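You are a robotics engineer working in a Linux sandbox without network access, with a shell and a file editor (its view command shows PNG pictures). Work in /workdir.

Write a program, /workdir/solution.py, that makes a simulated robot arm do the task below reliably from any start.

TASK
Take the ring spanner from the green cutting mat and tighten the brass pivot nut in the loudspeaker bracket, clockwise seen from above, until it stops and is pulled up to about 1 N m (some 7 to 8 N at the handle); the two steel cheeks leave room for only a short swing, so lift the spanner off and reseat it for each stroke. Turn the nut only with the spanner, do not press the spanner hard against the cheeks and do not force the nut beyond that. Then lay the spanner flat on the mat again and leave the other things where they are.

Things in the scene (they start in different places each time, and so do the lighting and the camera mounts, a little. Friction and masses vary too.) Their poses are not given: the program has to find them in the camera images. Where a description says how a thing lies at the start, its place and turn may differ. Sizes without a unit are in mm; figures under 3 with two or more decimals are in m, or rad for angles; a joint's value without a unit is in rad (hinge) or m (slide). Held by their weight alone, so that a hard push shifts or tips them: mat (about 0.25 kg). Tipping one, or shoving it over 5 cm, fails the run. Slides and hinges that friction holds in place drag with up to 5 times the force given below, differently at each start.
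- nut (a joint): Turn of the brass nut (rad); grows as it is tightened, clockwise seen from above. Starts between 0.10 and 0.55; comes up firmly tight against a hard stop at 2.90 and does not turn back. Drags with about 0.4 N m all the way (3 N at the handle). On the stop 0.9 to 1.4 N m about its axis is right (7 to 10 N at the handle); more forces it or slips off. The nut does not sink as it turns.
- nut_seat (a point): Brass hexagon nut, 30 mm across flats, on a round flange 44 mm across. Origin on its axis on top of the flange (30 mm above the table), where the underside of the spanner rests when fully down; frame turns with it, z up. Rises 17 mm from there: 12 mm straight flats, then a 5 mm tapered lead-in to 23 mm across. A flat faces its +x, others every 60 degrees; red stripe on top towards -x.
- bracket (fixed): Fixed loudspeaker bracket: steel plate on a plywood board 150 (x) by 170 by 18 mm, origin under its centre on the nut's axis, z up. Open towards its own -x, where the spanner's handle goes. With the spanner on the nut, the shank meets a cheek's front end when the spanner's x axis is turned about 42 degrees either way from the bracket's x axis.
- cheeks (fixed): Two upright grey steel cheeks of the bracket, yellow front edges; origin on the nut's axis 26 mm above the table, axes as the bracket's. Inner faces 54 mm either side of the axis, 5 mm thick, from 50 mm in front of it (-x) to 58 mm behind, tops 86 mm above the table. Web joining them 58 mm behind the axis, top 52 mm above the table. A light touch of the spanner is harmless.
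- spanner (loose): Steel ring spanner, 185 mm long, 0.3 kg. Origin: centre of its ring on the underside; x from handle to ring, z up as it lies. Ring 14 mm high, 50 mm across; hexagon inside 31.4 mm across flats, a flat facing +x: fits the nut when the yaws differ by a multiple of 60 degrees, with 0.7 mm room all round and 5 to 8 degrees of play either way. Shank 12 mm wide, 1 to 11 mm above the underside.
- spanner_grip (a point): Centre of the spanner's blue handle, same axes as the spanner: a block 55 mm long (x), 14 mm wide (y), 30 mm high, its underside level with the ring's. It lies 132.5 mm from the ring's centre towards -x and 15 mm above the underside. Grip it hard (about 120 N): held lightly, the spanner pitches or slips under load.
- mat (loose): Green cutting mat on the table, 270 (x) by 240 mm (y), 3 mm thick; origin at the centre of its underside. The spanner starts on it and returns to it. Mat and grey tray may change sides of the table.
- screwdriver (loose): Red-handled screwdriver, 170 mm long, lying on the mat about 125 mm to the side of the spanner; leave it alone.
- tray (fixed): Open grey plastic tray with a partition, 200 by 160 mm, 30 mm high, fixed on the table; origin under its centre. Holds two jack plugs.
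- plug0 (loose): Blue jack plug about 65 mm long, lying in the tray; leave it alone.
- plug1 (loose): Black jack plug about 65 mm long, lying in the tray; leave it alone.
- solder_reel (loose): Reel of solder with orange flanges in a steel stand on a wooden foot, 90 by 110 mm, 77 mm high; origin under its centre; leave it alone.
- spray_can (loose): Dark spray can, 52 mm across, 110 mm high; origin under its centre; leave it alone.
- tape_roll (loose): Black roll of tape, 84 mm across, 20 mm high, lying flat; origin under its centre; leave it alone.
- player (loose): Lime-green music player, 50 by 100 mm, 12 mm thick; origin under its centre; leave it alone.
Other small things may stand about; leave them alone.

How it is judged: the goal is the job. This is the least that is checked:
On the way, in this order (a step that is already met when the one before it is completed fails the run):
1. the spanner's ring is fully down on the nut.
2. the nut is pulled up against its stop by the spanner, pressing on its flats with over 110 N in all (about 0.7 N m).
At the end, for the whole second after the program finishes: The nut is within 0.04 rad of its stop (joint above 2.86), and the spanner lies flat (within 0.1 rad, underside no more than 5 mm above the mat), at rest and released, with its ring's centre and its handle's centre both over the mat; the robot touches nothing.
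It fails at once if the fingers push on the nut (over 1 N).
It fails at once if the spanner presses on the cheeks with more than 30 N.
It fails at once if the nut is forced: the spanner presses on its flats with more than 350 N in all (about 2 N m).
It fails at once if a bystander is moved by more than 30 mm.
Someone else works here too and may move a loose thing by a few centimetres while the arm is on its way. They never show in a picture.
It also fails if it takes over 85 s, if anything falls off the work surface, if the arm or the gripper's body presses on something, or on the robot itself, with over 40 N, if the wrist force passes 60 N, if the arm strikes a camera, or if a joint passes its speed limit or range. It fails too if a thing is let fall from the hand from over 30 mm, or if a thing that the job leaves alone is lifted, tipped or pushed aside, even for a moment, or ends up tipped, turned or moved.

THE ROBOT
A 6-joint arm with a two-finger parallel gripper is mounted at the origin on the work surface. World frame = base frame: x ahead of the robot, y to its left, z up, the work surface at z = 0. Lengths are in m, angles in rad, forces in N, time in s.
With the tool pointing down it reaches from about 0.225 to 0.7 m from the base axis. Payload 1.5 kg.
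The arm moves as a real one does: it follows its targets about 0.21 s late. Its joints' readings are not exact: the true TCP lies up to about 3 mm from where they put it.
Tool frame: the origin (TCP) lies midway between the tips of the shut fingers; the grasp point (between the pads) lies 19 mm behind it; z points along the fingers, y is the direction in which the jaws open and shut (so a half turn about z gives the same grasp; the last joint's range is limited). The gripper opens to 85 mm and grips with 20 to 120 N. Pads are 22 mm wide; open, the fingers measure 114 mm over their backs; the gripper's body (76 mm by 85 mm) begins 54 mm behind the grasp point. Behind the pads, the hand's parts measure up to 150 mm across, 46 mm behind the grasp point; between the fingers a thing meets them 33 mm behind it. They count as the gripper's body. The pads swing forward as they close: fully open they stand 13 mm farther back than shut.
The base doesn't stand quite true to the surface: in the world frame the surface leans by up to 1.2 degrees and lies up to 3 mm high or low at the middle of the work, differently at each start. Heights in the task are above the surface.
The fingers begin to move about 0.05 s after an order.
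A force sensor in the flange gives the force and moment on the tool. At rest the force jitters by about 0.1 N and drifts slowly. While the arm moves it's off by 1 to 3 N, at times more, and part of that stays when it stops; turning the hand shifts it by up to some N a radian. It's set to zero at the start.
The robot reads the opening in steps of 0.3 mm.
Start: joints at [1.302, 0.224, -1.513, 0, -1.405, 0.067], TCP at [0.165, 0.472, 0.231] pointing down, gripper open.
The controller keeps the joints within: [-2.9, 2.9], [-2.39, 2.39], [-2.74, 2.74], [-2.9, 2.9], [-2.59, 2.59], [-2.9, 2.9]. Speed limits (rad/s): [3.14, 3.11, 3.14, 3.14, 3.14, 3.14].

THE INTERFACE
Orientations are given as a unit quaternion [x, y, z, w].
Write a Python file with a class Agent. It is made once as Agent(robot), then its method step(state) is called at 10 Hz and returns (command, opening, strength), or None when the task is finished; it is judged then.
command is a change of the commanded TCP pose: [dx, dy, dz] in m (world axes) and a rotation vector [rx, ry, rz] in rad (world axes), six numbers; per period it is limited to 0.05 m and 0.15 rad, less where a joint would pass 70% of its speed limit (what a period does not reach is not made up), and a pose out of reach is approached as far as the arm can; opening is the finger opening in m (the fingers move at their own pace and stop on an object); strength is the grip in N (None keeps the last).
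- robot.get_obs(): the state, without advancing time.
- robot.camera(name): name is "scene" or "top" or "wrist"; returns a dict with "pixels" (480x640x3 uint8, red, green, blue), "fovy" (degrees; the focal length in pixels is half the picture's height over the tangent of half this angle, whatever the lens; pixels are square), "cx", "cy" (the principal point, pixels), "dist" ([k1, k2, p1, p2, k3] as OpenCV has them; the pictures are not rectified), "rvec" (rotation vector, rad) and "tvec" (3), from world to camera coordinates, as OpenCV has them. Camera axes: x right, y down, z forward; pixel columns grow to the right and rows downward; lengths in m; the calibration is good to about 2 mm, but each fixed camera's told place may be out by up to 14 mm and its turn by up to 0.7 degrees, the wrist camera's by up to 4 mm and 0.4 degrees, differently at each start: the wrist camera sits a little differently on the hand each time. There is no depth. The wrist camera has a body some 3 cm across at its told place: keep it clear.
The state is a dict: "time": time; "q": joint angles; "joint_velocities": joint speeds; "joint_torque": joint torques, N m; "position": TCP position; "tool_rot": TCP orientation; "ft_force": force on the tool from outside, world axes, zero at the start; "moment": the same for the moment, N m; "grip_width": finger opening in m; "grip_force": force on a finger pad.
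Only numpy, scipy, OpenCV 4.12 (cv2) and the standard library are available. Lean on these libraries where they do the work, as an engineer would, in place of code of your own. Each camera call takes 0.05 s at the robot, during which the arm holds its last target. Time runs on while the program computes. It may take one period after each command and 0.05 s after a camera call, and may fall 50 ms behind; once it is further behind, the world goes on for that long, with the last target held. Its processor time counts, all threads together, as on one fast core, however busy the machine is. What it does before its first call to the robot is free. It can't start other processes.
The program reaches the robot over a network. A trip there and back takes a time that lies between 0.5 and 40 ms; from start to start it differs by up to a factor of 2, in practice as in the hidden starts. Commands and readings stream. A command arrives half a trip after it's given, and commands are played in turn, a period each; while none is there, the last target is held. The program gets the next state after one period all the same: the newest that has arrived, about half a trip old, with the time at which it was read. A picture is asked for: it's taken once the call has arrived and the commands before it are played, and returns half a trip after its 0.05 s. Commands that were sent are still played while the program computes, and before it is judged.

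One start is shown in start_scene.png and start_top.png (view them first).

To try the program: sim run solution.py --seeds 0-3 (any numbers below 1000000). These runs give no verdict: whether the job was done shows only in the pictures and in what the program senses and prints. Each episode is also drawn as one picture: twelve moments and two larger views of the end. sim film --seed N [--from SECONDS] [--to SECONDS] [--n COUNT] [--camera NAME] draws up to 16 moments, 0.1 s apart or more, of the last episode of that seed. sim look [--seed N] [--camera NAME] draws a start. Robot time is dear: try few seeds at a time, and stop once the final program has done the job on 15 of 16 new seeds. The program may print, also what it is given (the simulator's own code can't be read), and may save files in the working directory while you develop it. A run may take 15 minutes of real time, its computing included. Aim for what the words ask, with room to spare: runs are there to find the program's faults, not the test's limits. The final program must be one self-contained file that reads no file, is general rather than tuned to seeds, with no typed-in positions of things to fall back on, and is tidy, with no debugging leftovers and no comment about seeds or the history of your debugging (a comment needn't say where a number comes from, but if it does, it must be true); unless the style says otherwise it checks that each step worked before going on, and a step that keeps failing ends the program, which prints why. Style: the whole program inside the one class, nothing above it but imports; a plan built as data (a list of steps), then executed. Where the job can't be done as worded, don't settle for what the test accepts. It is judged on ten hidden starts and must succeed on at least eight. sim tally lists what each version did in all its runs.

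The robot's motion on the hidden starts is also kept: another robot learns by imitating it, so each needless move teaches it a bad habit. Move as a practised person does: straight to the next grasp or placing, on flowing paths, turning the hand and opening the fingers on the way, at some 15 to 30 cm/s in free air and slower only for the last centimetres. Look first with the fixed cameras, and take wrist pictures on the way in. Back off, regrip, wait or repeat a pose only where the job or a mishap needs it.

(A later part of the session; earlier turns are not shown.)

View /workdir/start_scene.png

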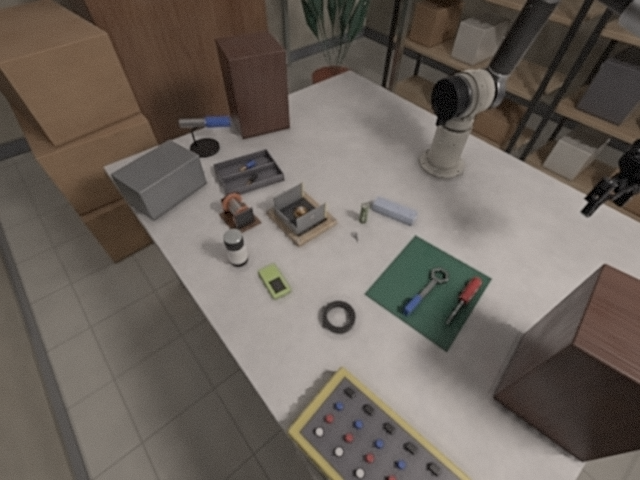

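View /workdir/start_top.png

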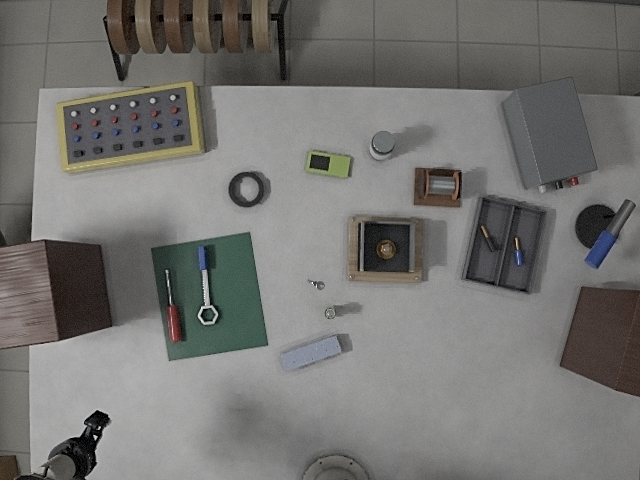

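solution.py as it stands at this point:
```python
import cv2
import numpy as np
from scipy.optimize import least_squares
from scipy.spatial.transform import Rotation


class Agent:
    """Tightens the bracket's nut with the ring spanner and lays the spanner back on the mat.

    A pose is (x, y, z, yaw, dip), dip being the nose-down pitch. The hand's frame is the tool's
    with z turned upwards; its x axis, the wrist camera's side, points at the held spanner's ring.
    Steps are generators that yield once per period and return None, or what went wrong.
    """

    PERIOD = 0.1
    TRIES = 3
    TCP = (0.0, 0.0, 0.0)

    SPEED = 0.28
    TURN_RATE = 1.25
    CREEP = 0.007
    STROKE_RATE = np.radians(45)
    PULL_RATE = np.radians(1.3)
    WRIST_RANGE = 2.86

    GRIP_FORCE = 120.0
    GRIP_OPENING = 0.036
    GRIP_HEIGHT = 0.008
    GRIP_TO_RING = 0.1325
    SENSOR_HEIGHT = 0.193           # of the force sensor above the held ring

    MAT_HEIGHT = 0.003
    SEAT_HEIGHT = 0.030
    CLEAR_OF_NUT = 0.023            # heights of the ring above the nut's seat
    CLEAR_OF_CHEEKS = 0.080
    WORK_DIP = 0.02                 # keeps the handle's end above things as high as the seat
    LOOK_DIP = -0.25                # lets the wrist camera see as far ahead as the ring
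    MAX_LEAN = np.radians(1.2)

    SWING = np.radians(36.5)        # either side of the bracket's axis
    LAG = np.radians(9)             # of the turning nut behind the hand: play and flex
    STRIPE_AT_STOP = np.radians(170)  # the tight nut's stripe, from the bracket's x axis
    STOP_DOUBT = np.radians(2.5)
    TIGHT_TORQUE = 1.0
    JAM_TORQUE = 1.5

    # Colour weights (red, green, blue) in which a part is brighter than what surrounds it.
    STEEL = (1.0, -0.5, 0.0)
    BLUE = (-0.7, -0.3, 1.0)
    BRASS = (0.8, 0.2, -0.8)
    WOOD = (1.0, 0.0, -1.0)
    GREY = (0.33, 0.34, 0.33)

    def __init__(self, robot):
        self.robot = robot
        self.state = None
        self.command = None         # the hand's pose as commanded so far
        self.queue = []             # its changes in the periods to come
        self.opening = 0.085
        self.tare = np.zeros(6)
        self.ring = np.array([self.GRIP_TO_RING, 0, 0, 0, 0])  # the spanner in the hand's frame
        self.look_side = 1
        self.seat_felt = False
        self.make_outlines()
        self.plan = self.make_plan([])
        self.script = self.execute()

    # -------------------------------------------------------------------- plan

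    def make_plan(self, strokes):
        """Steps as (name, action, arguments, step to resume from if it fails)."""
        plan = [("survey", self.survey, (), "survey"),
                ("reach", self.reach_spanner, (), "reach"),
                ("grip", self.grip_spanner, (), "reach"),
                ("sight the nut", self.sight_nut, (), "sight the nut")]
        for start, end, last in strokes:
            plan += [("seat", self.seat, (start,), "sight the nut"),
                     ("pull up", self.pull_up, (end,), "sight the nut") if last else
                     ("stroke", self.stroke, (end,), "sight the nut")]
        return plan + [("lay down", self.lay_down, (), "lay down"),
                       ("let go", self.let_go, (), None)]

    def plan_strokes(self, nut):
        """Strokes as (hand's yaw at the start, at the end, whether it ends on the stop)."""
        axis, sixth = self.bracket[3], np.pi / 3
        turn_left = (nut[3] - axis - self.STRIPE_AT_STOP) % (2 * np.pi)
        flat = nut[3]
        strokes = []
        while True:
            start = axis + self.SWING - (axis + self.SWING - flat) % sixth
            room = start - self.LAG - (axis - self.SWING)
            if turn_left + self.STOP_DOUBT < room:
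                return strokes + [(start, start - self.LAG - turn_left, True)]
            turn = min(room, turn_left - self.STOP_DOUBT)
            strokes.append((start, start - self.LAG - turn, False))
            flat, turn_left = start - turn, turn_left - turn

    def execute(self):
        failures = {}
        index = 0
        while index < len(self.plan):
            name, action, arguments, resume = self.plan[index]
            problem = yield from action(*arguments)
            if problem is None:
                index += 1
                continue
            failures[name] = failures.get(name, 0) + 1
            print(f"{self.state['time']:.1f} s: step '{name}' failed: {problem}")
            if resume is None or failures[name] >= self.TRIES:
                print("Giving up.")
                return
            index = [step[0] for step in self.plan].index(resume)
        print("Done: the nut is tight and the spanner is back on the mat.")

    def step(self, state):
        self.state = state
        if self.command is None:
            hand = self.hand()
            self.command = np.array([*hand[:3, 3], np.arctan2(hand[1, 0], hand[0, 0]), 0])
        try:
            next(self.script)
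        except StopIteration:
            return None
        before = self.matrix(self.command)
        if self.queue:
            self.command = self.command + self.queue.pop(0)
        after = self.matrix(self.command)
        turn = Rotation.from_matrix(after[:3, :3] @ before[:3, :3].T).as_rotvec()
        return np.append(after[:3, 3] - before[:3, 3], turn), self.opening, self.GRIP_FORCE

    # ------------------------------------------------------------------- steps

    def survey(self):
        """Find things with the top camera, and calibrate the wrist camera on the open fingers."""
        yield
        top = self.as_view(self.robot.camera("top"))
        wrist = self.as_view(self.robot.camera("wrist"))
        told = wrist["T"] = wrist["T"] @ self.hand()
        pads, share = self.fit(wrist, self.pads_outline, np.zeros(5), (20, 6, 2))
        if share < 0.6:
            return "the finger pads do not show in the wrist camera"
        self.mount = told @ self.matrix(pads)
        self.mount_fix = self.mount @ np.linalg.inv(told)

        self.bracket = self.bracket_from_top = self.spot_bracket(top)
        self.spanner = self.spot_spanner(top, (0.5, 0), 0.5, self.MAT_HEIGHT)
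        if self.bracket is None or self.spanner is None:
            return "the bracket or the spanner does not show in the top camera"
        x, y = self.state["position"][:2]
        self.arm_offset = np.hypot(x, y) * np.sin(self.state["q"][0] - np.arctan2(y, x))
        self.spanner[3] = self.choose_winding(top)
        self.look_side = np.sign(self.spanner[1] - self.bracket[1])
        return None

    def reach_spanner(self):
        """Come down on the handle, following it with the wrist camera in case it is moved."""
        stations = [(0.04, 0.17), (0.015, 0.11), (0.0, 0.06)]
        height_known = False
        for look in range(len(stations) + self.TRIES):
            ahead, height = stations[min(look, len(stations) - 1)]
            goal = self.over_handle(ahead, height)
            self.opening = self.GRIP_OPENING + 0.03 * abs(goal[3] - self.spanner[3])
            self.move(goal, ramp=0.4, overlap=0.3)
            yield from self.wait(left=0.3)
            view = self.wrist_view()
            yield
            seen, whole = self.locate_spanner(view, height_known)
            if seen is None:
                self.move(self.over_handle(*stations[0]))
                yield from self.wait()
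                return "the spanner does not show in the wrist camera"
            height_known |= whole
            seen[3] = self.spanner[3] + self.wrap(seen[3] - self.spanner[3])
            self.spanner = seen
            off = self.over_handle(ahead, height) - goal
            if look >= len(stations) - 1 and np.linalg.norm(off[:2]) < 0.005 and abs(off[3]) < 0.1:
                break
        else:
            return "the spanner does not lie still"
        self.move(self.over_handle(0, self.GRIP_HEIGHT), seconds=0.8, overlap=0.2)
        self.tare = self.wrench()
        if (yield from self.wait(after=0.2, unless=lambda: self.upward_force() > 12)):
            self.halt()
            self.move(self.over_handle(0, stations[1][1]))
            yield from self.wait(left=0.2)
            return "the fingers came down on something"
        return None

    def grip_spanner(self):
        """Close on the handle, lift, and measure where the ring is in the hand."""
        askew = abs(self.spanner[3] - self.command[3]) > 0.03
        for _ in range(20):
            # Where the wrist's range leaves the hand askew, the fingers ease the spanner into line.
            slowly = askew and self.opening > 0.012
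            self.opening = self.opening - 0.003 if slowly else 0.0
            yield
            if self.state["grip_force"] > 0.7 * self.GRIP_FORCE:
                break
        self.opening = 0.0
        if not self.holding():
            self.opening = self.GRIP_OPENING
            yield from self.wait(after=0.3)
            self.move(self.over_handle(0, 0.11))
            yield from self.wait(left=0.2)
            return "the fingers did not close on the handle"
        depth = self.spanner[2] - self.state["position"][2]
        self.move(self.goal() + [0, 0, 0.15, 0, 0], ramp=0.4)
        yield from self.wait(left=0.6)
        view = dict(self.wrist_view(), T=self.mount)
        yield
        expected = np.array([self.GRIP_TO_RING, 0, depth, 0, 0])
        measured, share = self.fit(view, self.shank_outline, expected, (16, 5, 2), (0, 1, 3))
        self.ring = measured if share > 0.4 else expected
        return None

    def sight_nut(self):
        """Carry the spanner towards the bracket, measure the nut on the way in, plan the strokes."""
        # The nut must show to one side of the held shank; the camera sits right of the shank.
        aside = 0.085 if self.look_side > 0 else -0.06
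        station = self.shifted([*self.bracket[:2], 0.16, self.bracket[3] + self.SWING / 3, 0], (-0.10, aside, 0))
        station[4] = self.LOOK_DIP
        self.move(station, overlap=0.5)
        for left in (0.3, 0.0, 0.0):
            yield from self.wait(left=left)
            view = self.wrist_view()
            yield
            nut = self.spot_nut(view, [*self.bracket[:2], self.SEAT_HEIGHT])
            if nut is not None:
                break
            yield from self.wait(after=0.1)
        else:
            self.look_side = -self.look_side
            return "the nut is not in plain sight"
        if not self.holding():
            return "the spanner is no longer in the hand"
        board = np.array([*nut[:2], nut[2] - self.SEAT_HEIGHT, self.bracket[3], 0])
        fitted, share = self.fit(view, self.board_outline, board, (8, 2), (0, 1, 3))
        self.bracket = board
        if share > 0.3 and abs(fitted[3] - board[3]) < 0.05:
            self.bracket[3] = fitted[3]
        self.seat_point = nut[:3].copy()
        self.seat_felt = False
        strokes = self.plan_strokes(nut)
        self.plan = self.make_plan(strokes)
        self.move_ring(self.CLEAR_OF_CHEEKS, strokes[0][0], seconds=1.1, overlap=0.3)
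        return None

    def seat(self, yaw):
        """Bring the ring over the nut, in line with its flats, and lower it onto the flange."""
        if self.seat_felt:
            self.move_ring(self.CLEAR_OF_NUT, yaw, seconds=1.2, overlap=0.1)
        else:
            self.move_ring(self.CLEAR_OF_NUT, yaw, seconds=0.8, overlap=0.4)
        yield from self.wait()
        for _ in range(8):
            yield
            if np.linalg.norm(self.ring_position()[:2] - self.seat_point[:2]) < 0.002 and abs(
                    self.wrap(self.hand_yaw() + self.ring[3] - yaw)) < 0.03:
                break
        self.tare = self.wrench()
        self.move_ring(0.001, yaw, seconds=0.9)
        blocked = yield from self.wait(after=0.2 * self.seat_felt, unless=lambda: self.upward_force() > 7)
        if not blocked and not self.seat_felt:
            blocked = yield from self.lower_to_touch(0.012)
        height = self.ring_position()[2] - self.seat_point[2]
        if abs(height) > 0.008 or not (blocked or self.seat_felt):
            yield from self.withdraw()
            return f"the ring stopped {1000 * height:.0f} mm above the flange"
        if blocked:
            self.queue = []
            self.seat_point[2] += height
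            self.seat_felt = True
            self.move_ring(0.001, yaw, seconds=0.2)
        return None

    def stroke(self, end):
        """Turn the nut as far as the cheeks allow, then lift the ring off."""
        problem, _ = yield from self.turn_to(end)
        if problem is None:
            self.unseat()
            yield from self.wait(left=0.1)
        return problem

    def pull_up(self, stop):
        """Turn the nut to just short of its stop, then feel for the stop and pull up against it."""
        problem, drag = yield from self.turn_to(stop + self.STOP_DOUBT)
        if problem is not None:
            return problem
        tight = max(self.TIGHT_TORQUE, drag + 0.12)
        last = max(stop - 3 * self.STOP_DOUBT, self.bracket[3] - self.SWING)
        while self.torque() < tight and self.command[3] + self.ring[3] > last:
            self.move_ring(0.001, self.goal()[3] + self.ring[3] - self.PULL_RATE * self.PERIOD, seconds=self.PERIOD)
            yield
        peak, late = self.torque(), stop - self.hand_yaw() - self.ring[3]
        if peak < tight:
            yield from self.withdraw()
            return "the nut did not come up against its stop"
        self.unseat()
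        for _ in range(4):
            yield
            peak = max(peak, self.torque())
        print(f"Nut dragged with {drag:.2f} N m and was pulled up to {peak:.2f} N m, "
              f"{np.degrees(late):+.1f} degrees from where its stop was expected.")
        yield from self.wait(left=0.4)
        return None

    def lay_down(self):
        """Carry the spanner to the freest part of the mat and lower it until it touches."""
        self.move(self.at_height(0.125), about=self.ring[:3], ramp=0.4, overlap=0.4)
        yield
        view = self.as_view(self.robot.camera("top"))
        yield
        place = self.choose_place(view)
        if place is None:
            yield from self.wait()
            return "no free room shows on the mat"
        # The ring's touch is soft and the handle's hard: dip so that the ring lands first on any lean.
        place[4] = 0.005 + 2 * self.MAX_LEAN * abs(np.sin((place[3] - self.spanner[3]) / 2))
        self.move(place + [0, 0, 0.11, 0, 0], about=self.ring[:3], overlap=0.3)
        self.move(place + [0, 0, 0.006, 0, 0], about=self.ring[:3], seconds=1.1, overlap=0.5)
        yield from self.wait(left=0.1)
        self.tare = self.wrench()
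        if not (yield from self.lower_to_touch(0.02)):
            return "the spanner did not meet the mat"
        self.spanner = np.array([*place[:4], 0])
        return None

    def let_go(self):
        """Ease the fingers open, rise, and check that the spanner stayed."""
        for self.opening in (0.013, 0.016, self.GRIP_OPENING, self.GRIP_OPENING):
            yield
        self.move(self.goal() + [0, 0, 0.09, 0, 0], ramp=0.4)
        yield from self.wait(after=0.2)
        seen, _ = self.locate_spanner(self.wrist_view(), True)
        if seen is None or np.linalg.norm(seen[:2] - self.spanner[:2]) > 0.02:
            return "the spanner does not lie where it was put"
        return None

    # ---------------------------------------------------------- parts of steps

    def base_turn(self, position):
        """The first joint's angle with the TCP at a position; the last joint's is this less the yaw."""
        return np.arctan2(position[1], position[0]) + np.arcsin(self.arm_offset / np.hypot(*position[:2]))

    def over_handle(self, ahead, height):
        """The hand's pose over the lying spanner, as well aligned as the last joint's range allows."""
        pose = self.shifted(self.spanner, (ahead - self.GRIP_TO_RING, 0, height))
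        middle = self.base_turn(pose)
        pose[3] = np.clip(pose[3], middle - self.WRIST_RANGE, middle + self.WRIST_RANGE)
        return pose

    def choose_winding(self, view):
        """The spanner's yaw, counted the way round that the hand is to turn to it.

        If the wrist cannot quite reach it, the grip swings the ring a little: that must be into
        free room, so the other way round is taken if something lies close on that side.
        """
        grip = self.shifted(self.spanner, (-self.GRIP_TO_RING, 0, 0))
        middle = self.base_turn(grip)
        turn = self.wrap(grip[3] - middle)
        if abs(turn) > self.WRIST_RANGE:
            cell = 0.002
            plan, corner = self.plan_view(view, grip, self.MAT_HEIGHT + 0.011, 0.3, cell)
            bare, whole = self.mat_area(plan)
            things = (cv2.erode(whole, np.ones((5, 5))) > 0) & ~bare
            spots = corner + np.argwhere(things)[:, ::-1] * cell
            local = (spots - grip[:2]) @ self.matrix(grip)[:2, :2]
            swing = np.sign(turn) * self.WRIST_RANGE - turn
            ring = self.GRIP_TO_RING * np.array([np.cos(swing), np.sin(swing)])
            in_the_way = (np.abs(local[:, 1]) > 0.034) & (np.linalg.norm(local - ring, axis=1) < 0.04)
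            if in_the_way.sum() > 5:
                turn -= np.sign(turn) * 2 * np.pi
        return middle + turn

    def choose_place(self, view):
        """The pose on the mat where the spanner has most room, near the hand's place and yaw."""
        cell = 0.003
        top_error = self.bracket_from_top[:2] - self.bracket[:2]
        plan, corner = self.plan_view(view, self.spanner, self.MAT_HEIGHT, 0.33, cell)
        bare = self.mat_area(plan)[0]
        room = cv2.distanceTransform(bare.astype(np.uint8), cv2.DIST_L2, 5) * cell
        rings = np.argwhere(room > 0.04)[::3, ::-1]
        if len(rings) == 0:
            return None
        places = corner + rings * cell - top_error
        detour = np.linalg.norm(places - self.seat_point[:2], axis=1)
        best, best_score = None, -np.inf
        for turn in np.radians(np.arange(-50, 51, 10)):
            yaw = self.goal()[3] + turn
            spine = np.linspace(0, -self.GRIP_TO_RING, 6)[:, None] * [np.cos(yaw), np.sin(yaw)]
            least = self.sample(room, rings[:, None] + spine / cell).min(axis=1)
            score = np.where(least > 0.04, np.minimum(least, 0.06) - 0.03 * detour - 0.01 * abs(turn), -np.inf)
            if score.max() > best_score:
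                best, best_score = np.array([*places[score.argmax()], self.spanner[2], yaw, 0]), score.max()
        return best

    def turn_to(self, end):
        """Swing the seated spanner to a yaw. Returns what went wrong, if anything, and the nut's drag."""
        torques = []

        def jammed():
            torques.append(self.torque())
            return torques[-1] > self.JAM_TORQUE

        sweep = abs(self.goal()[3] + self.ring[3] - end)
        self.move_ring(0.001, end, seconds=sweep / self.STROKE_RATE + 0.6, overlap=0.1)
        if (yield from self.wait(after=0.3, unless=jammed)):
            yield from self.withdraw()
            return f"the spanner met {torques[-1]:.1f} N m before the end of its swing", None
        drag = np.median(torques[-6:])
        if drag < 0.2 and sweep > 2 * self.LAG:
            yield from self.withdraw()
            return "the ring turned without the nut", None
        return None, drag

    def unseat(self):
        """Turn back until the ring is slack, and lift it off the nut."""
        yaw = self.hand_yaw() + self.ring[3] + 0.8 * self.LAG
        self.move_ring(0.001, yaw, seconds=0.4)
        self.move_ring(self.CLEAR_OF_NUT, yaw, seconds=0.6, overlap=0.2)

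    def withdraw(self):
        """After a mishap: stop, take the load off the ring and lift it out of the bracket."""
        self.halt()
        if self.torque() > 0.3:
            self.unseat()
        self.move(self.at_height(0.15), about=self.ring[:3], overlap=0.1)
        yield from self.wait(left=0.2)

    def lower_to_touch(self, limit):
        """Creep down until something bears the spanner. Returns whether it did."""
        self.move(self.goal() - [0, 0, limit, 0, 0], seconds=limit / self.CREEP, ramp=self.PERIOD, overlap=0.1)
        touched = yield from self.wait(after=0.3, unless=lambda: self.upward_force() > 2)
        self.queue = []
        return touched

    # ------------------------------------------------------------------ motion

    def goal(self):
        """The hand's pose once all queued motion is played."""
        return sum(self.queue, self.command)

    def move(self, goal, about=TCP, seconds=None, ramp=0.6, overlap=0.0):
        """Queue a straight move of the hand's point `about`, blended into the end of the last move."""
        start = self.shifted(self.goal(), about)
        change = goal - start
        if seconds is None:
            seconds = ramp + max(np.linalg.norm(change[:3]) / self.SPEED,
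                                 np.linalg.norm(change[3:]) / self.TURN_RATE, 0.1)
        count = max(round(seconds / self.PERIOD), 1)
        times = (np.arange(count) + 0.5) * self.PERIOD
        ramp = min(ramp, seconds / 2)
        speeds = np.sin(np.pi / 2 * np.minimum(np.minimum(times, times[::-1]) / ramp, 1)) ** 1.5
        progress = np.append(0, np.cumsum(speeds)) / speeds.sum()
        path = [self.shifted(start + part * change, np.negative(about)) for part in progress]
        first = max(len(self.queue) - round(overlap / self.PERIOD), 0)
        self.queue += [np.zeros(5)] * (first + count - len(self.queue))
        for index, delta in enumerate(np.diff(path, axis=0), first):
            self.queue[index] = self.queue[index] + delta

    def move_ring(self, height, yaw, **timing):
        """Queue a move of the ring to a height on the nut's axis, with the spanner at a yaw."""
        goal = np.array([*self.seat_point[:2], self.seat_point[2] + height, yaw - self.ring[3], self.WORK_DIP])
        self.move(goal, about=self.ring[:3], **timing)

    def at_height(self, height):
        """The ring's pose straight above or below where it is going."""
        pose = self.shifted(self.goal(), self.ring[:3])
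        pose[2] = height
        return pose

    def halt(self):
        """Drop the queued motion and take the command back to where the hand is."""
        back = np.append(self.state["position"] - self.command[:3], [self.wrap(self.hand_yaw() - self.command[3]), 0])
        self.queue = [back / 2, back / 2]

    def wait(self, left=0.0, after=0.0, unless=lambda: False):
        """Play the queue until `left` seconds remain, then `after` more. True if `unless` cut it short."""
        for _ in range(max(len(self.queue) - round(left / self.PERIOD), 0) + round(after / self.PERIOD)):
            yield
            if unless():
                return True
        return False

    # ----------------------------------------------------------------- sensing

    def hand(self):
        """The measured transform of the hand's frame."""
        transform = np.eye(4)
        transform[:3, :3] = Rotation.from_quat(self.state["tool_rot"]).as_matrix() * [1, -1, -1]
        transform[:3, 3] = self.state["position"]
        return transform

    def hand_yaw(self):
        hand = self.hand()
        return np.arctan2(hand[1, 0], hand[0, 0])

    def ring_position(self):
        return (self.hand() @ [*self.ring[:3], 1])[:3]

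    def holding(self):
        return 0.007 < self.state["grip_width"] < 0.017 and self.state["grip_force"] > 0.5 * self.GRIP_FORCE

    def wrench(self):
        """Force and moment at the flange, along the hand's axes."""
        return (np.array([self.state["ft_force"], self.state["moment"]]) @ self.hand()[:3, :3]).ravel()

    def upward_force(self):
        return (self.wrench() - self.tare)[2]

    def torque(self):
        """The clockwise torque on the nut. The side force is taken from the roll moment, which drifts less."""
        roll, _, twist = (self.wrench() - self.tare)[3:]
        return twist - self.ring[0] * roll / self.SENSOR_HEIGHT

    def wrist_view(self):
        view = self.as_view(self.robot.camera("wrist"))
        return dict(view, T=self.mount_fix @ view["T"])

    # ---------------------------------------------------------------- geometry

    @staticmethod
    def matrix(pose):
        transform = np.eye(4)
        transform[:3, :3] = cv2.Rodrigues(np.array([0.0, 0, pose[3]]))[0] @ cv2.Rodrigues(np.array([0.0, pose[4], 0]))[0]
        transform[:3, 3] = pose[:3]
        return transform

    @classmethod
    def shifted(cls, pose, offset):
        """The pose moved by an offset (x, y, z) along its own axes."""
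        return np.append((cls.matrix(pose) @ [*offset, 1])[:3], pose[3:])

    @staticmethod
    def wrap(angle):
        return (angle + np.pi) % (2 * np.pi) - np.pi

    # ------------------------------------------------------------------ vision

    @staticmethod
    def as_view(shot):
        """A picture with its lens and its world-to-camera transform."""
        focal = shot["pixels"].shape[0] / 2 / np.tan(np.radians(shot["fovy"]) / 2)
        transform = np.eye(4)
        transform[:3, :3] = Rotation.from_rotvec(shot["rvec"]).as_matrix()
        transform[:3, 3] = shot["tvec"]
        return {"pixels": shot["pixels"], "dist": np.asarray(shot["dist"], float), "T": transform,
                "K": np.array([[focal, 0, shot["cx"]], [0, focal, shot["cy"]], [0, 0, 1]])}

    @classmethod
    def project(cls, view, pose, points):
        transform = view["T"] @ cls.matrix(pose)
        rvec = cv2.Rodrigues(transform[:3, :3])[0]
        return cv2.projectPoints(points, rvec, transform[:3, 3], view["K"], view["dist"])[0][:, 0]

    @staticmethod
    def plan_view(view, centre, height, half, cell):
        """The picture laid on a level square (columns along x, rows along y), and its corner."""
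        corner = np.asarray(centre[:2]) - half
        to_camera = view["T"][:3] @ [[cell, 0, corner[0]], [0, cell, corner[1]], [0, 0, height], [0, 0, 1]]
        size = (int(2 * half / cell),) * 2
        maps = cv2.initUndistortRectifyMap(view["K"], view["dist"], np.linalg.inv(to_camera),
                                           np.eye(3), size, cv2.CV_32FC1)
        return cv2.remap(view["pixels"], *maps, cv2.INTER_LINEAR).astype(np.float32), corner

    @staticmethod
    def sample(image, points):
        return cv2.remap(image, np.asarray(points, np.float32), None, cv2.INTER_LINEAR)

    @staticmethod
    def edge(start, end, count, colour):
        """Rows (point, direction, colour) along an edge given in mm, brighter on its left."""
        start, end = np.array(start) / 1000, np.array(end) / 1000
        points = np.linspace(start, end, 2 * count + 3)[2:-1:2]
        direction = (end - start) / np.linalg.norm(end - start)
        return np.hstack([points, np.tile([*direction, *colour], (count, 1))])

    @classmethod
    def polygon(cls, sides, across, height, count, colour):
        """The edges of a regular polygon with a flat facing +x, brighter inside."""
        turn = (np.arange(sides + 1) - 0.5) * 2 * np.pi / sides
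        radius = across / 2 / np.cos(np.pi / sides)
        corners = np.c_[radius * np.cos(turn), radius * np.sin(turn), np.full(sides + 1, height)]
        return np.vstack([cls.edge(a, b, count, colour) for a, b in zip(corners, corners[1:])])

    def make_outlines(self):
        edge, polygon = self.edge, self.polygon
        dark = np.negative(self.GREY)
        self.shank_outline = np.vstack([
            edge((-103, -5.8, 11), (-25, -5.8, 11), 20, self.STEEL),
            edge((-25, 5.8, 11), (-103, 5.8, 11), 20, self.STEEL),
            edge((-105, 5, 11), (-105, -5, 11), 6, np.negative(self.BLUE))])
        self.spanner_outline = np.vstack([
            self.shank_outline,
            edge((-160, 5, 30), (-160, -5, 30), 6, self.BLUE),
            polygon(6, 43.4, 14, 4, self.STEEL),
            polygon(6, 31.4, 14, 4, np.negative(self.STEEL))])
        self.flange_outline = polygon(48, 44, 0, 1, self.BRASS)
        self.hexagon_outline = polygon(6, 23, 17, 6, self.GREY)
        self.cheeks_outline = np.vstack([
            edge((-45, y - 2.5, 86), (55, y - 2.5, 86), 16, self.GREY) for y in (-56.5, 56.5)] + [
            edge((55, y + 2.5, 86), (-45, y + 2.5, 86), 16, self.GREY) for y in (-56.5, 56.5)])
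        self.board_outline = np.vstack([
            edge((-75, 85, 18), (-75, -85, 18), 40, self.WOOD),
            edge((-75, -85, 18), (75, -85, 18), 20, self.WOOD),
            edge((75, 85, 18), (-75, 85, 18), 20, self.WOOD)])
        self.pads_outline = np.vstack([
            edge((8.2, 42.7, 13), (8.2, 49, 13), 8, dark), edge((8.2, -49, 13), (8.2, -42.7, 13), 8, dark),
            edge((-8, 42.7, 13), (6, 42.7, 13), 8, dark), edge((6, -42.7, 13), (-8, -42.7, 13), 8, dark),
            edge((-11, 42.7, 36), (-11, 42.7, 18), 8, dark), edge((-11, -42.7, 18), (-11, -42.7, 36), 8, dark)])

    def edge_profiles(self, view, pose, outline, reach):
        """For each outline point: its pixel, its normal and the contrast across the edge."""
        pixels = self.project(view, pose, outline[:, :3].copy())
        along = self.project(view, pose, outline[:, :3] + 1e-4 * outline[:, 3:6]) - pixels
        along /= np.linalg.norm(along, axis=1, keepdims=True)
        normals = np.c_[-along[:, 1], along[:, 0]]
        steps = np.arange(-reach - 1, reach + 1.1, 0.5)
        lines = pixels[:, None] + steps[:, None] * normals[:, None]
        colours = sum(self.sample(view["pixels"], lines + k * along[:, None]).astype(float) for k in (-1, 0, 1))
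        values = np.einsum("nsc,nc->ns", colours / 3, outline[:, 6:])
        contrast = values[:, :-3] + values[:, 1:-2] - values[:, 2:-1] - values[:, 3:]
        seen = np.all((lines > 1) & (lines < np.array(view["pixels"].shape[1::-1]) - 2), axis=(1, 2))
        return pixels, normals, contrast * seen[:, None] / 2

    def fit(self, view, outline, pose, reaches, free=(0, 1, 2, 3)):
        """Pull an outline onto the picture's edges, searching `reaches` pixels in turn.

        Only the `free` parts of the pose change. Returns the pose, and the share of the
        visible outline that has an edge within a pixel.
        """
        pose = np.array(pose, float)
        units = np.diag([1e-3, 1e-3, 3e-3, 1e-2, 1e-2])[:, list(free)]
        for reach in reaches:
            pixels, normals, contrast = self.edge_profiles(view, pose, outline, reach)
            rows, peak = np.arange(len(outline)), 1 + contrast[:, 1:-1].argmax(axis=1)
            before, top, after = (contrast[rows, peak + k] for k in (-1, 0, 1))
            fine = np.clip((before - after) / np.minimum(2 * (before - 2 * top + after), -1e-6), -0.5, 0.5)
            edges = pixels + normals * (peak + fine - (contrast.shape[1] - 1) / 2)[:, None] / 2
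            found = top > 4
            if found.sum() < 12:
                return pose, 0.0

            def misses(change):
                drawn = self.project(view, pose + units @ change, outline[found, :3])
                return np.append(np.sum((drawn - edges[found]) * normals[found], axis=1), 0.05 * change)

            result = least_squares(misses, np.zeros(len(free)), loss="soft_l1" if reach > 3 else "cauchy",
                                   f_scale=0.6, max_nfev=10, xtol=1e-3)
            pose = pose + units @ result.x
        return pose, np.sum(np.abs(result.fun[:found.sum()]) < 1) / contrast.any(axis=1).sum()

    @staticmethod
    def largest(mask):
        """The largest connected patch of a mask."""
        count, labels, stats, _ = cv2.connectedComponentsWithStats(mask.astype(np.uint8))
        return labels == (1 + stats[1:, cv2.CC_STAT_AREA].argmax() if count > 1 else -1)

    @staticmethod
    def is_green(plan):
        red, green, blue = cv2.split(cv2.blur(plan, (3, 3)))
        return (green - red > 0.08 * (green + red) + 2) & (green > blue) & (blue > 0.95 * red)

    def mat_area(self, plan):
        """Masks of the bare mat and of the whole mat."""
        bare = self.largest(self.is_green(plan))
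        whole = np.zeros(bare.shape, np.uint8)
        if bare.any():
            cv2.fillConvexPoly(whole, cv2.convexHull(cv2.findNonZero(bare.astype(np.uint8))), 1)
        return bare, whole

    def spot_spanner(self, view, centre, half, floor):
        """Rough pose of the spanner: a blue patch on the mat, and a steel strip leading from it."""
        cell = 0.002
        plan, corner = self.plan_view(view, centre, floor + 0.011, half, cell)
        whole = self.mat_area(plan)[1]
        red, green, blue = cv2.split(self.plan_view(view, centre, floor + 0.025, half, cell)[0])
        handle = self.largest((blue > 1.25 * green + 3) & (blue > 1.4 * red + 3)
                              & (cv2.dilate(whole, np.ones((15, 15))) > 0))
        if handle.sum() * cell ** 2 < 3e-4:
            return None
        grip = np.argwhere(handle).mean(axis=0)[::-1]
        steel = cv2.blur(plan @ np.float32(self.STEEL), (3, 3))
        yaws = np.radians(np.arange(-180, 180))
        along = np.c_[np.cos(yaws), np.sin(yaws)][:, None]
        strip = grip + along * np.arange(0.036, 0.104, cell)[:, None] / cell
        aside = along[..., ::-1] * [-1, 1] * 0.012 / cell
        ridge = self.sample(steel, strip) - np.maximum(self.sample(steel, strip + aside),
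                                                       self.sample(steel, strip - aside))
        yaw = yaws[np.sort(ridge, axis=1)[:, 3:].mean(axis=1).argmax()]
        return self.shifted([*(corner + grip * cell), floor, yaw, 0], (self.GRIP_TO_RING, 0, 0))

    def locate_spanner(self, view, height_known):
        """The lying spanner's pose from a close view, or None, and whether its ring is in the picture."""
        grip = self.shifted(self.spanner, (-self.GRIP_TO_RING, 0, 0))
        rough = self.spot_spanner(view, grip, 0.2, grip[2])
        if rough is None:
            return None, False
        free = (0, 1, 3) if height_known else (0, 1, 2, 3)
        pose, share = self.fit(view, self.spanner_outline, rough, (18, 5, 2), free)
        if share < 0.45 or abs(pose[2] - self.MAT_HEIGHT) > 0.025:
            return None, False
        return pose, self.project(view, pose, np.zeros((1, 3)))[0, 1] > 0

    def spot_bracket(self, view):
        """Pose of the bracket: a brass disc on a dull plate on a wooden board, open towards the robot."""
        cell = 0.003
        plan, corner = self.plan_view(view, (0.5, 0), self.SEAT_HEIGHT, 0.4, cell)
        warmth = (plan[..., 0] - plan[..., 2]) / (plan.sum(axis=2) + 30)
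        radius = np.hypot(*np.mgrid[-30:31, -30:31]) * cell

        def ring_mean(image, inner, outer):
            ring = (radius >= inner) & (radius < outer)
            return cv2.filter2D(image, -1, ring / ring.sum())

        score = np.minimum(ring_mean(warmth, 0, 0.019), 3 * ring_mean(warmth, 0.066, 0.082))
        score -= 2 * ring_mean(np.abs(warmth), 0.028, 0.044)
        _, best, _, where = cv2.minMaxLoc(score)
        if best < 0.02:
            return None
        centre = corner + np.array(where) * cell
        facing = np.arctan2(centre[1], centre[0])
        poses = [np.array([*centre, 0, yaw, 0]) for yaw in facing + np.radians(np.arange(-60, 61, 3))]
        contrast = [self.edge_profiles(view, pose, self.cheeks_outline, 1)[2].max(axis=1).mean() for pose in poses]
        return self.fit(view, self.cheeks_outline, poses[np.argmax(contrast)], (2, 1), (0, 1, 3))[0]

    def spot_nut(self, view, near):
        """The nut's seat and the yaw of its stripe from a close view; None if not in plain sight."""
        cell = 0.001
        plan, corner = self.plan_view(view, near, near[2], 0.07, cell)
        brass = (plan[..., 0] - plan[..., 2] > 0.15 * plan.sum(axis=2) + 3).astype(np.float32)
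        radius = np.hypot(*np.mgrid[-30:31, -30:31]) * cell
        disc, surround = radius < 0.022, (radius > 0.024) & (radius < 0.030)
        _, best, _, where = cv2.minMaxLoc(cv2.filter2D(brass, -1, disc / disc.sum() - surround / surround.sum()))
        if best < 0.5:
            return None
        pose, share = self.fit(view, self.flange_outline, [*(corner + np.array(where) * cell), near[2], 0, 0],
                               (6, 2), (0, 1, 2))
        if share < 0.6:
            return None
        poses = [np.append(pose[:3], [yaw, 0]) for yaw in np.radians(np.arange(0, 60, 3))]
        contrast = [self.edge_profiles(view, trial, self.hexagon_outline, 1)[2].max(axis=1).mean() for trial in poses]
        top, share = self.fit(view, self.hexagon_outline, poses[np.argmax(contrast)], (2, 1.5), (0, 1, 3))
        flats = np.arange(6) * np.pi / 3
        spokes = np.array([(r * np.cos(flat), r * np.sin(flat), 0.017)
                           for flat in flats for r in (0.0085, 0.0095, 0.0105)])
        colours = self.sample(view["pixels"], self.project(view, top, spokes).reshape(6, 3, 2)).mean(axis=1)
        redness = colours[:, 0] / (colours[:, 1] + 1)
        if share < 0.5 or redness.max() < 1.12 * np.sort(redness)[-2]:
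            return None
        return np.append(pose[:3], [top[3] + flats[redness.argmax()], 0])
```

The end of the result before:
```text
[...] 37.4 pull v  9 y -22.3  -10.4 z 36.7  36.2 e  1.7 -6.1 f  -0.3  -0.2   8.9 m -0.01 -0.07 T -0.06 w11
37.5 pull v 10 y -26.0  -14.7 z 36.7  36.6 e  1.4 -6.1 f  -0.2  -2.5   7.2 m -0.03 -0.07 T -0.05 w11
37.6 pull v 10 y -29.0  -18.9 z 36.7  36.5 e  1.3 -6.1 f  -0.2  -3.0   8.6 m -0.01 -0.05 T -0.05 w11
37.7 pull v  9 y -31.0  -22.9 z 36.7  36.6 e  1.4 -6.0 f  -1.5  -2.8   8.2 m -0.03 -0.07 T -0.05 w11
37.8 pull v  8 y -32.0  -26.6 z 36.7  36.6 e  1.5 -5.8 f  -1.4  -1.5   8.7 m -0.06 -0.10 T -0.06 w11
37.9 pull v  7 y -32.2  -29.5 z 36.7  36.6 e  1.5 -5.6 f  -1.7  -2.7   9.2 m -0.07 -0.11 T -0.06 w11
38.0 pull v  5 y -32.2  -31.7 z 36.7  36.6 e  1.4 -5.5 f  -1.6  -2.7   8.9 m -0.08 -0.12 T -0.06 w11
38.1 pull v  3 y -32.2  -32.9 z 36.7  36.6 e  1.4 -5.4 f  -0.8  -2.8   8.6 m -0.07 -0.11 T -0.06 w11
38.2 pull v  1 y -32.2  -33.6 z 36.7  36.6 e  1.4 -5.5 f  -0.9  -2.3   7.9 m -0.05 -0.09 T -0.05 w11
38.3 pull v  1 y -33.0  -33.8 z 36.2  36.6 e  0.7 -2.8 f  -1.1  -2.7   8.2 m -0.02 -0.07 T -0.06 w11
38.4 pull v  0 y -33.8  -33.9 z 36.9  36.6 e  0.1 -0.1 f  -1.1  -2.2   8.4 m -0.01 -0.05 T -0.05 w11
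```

```bash
cd /workdir; python3 - <<'E'
s=open('solution.py').read()
def rep(a,b):
    global s
    assert s.count(a)==1,a
    s=s.replace(a,b)
rep("""            self.command = self.command + self.queue.pop(0)
""","""            # The controller drops what exceeds its limits, so too large a change is spread out.
            change = self.queue.pop(0)
            share = self.MAX_TURN / max(np.linalg.norm(change[3:]), self.MAX_TURN)
            self.command = self.command + share * change
            if share < 1:
                self.queue[:1] = [sum(self.queue[:1], (1 - share) * change)]
""")
rep("    CREEP = 0.007\n","    MAX_TURN = 0.14                 # per period\n    CREEP = 0.007\n")
rep("PULL_RATE = np.radians(1.3)","PULL_RATE = np.radians(0.8)")
rep("STOP_DOUBT = np.radians(2.5)","STOP_DOUBT = np.radians(2)")
rep("CLEAR_OF_NUT = 0.023 ","CLEAR_OF_NUT = 0.031 ")
rep("drag + 0.12","drag + 0.1")
rep("stop - 3 * self.STOP_DOUBT","stop - 4 * self.STOP_DOUBT")
i=s.index("        if self.seat_felt:\n"); j=s.index("    def stroke(")
s=s[:i]+'''        if self.seat_felt:
            self.move_ring(self.CLEAR_OF_NUT, yaw, seconds=1.3, ramp=0.4, overlap=0.2)
        else:
            self.move_ring(self.CLEAR_OF_NUT, yaw, seconds=0.7, overlap=0.4)
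        yield from self.wait()
        if not (yield from self.wait(after=1.0, unless=self.in_line)):
            self.command = self.hand_pose()
            self.move_ring(self.CLEAR_OF_NUT, yaw, seconds=0.4)
            yield from self.wait(after=0.3)
        self.tare = self.wrench()
        self.move_ring(0.001, yaw, seconds=1.1, ramp=0.4)
        touched = yield from self.wait(after=0.2 * self.seat_felt, unless=lambda: self.upward_force() > 9)
        if not touched and not self.seat_felt:
            touched = yield from self.lower_to_touch(0.012)
            if not touched:
                yield from self.withdraw()
                return "the ring did not meet the flange"
        if touched:
            height = self.ring_position()[2] - self.seat_point[2]
            if height > 0.006:
                yield from self.withdraw()
                return f"the ring stopped {1000 * height:.0f} mm above the flange"
            self.queue = []
            self.seat_point[2] += height
            self.seat_felt = True
            self.move_ring(0.001, yaw, seconds=0.2)
        return None

'''+s[j:]
rep("""            hand = self.hand()
            self.command = np.array([*hand[:3, 3], np.arctan2(hand[1, 0], hand[0, 0]), 0])
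""","""            self.command = self.hand_pose()
""")
rep('''    def hand_yaw(self):
        hand = self.hand()
        return np.arctan2(hand[1, 0], hand[0, 0])
''','''    def hand_pose(self):
        """The measured pose of the hand, its yaw counted as the command's is."""
        hand = self.hand()
        near = 0 if self.command is None else self.command[3]
        yaw = near + self.wrap(np.arctan2(hand[1, 0], hand[0, 0]) - near)
        return np.array([*hand[:3, 3], yaw, -np.arcsin(hand[2, 0])])

    def spanner_yaw(self):
        return self.hand_pose()[3] + self.ring[3]

    def in_line(self):
        """Whether the ring has caught up with its command over the nut."""
        return (np.linalg.norm(self.ring_position()[:2] - self.seat_point[:2]) < 0.003
                and abs(self.hand_pose()[3] - self.command[3]) < 0.06)
''')
rep("stop - self.hand_yaw() - self.ring[3]","stop - self.spanner_yaw()")
rep("self.hand_yaw() + self.ring[3] + 0.8","self.spanner_yaw() + 0.8")
rep("back = np.append(self.state[\"position\"] - self.command[:3], [self.wrap(self.hand_yaw() - self.command[3]), 0])","back = self.hand_pose() - self.command")
rep("self.move_ring(self.CLEAR_OF_NUT, yaw, seconds=0.6, overlap=0.2)","self.move_ring(self.CLEAR_OF_NUT, yaw, seconds=0.7, overlap=0.2)")
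rep("""            self.unseat()
            yield from self.wait(left=0.1)
""","""            self.unseat()
            yield from self.wait(left=0.2)
""")
rep("[0, 0, 0.006, 0, 0]","[0, 0, 0.005, 0, 0]")
open('solution.py','w').write(s)
E
cat solution.py dev_tail.py > dev.py; sim run dev.py --seeds 2-4
```

```text
seed 2: ran (39.08 s)
  peaks (forces smoothed over 0.04 s; joint_speed as a share of its limit): {'wrist_N': 17.08, 'joint_speed': 0.44}
  printed:
    ex/g_579_12.pkl
    4.1 spanner [ 426.2 -277.2    3.  -192.     0. ] -> [ 412.1 -287.6   -3.8  170.3    0. ] True z 0.180
    4.5 spanner [ 412.1 -287.6   -3.8 -189.7    0. ] -> [ 411.7 -287.4   -3.8  170.1    0. ] True z 0.153
    5.0 spanner [ 411.7 -287.4   -3.8 -189.9    0. ] -> [ 411.7 -287.3   -3.8  170.1    0. ] True z 0.091
    9.8 strokes [ 23.9 -36.5  32.5 -36.5  32.5 -19. ] bracket yaw -15.7 top -16.6 seat [562.6   8.   29.8] ring [132.   -0.4  -9.4  -0.3   0. ]
    Nut dragged with 0.96 N m and was pulled up to 1.15 N m, +1.6 degrees from where its stop was expected.
    37.7 spanner [ 556.7 -291.8   -3.8  -28.9    0. ] -> [ 552.8 -290.2   -3.8  -29.6    0. ] False z 0.095
    Done: the nut is tight and the spanner is back on the mat.
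seed 3: ran (36.59 s)
  peaks (forces smoothed over 0.04 s; joint_speed as a share of its limit): {'wrist_N': 23.14, 'joint_speed': 0.45}
  printed:
    ex/g_523_-12.pkl
    3.5 spanner [ 571.9 -345.     3.   -40.     0. ] -> [ 567.4 -333.5  -12.2  -39.9    0. ] False z 0.180
    4.1 spanner [ 567.4 -333.5  -12.2  -39.9    0. ] -> [ 569.3 -334.1   -4.4  -39.8    0. ] True z 0.139
    4.5 spanner [ 569.3 -334.1   -4.4  -39.8    0. ] -> [ 569.6 -334.    -4.4  -39.8    0. ] True z 0.087
    7.5 strokes [ 27.9 -36.5  32.5 -36.5  32.5 -19. ] bracket yaw 3.5 top 3.1 seat [520.7  -4.9  27.4] ring [132.   -0.3  -9.3  -0.4   0. ]
    Nut dragged with 0.86 N m and was pulled up to 1.39 N m, +1.4 degrees from where its stop was expected.
    35.2 spanner [ 609.3 -281.    -4.4   -9.3    0. ] -> [ 605.4 -280.2   -4.4   -9.7    0. ] False z 0.090
    Done: the nut is tight and the spanner is back on the mat.
seed 4: ran (37.58 s)
  peaks (forces smoothed over 0.04 s; joint_speed as a share of its limit): {'wrist_N': 20.93, 'joint_speed': 0.42}
  printed:
    ex/g_702_-22.pkl
    2.0 spanner [572.6 225.2   3.   12.    0. ] -> [578.1 220.5   4.9  13.1   0. ] False z 0.182
    2.5 spanner [578.1 220.5   4.9  13.1   0. ] -> [577.6 220.5   4.7  12.9   0. ] True z 0.155
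    2.9 spanner [577.6 220.5   4.7  12.9   0. ] -> [577.6 220.7   4.7  12.9   0. ] True z 0.100
    6.3 strokes [  6.3 -36.5  32.5 -36.5  32.5 -19. ] bracket yaw -16.6 top -17.5 seat [711.9 -26.4  31.2] ring [131.5  -0.5  -9.2  -0.3   0. ]
    15.2 s: step 'seat' failed: the ring stopped 6 mm above the flange
    16.2 strokes [ 32.1 -36.5  32.5 -19. ] bracket yaw -16.5 top -17.5 seat [711.4 -26.6  30.4] ring [131.5  -0.5  -9.2  -0.3   0. ]
    Nut dragged with 0.80 N m and was pulled up to 1.04 N m, +0.6 degrees from where its stop was expected.
    36.2 spanner [547.  243.2   4.7 -18.6   0. ] -> [544.  244.8   4.7 -18.8   0. ] False z 0.100
    Done: the nut is tight and the spanner is back on the mat.
seed 2 drawn, picture: /workdir/pics/film_29_2.png
seed 3 drawn, picture: /workdir/pics/film_29_3.png
seed 4 drawn, picture: /workdir/pics/film_29_4.png
3 run
```

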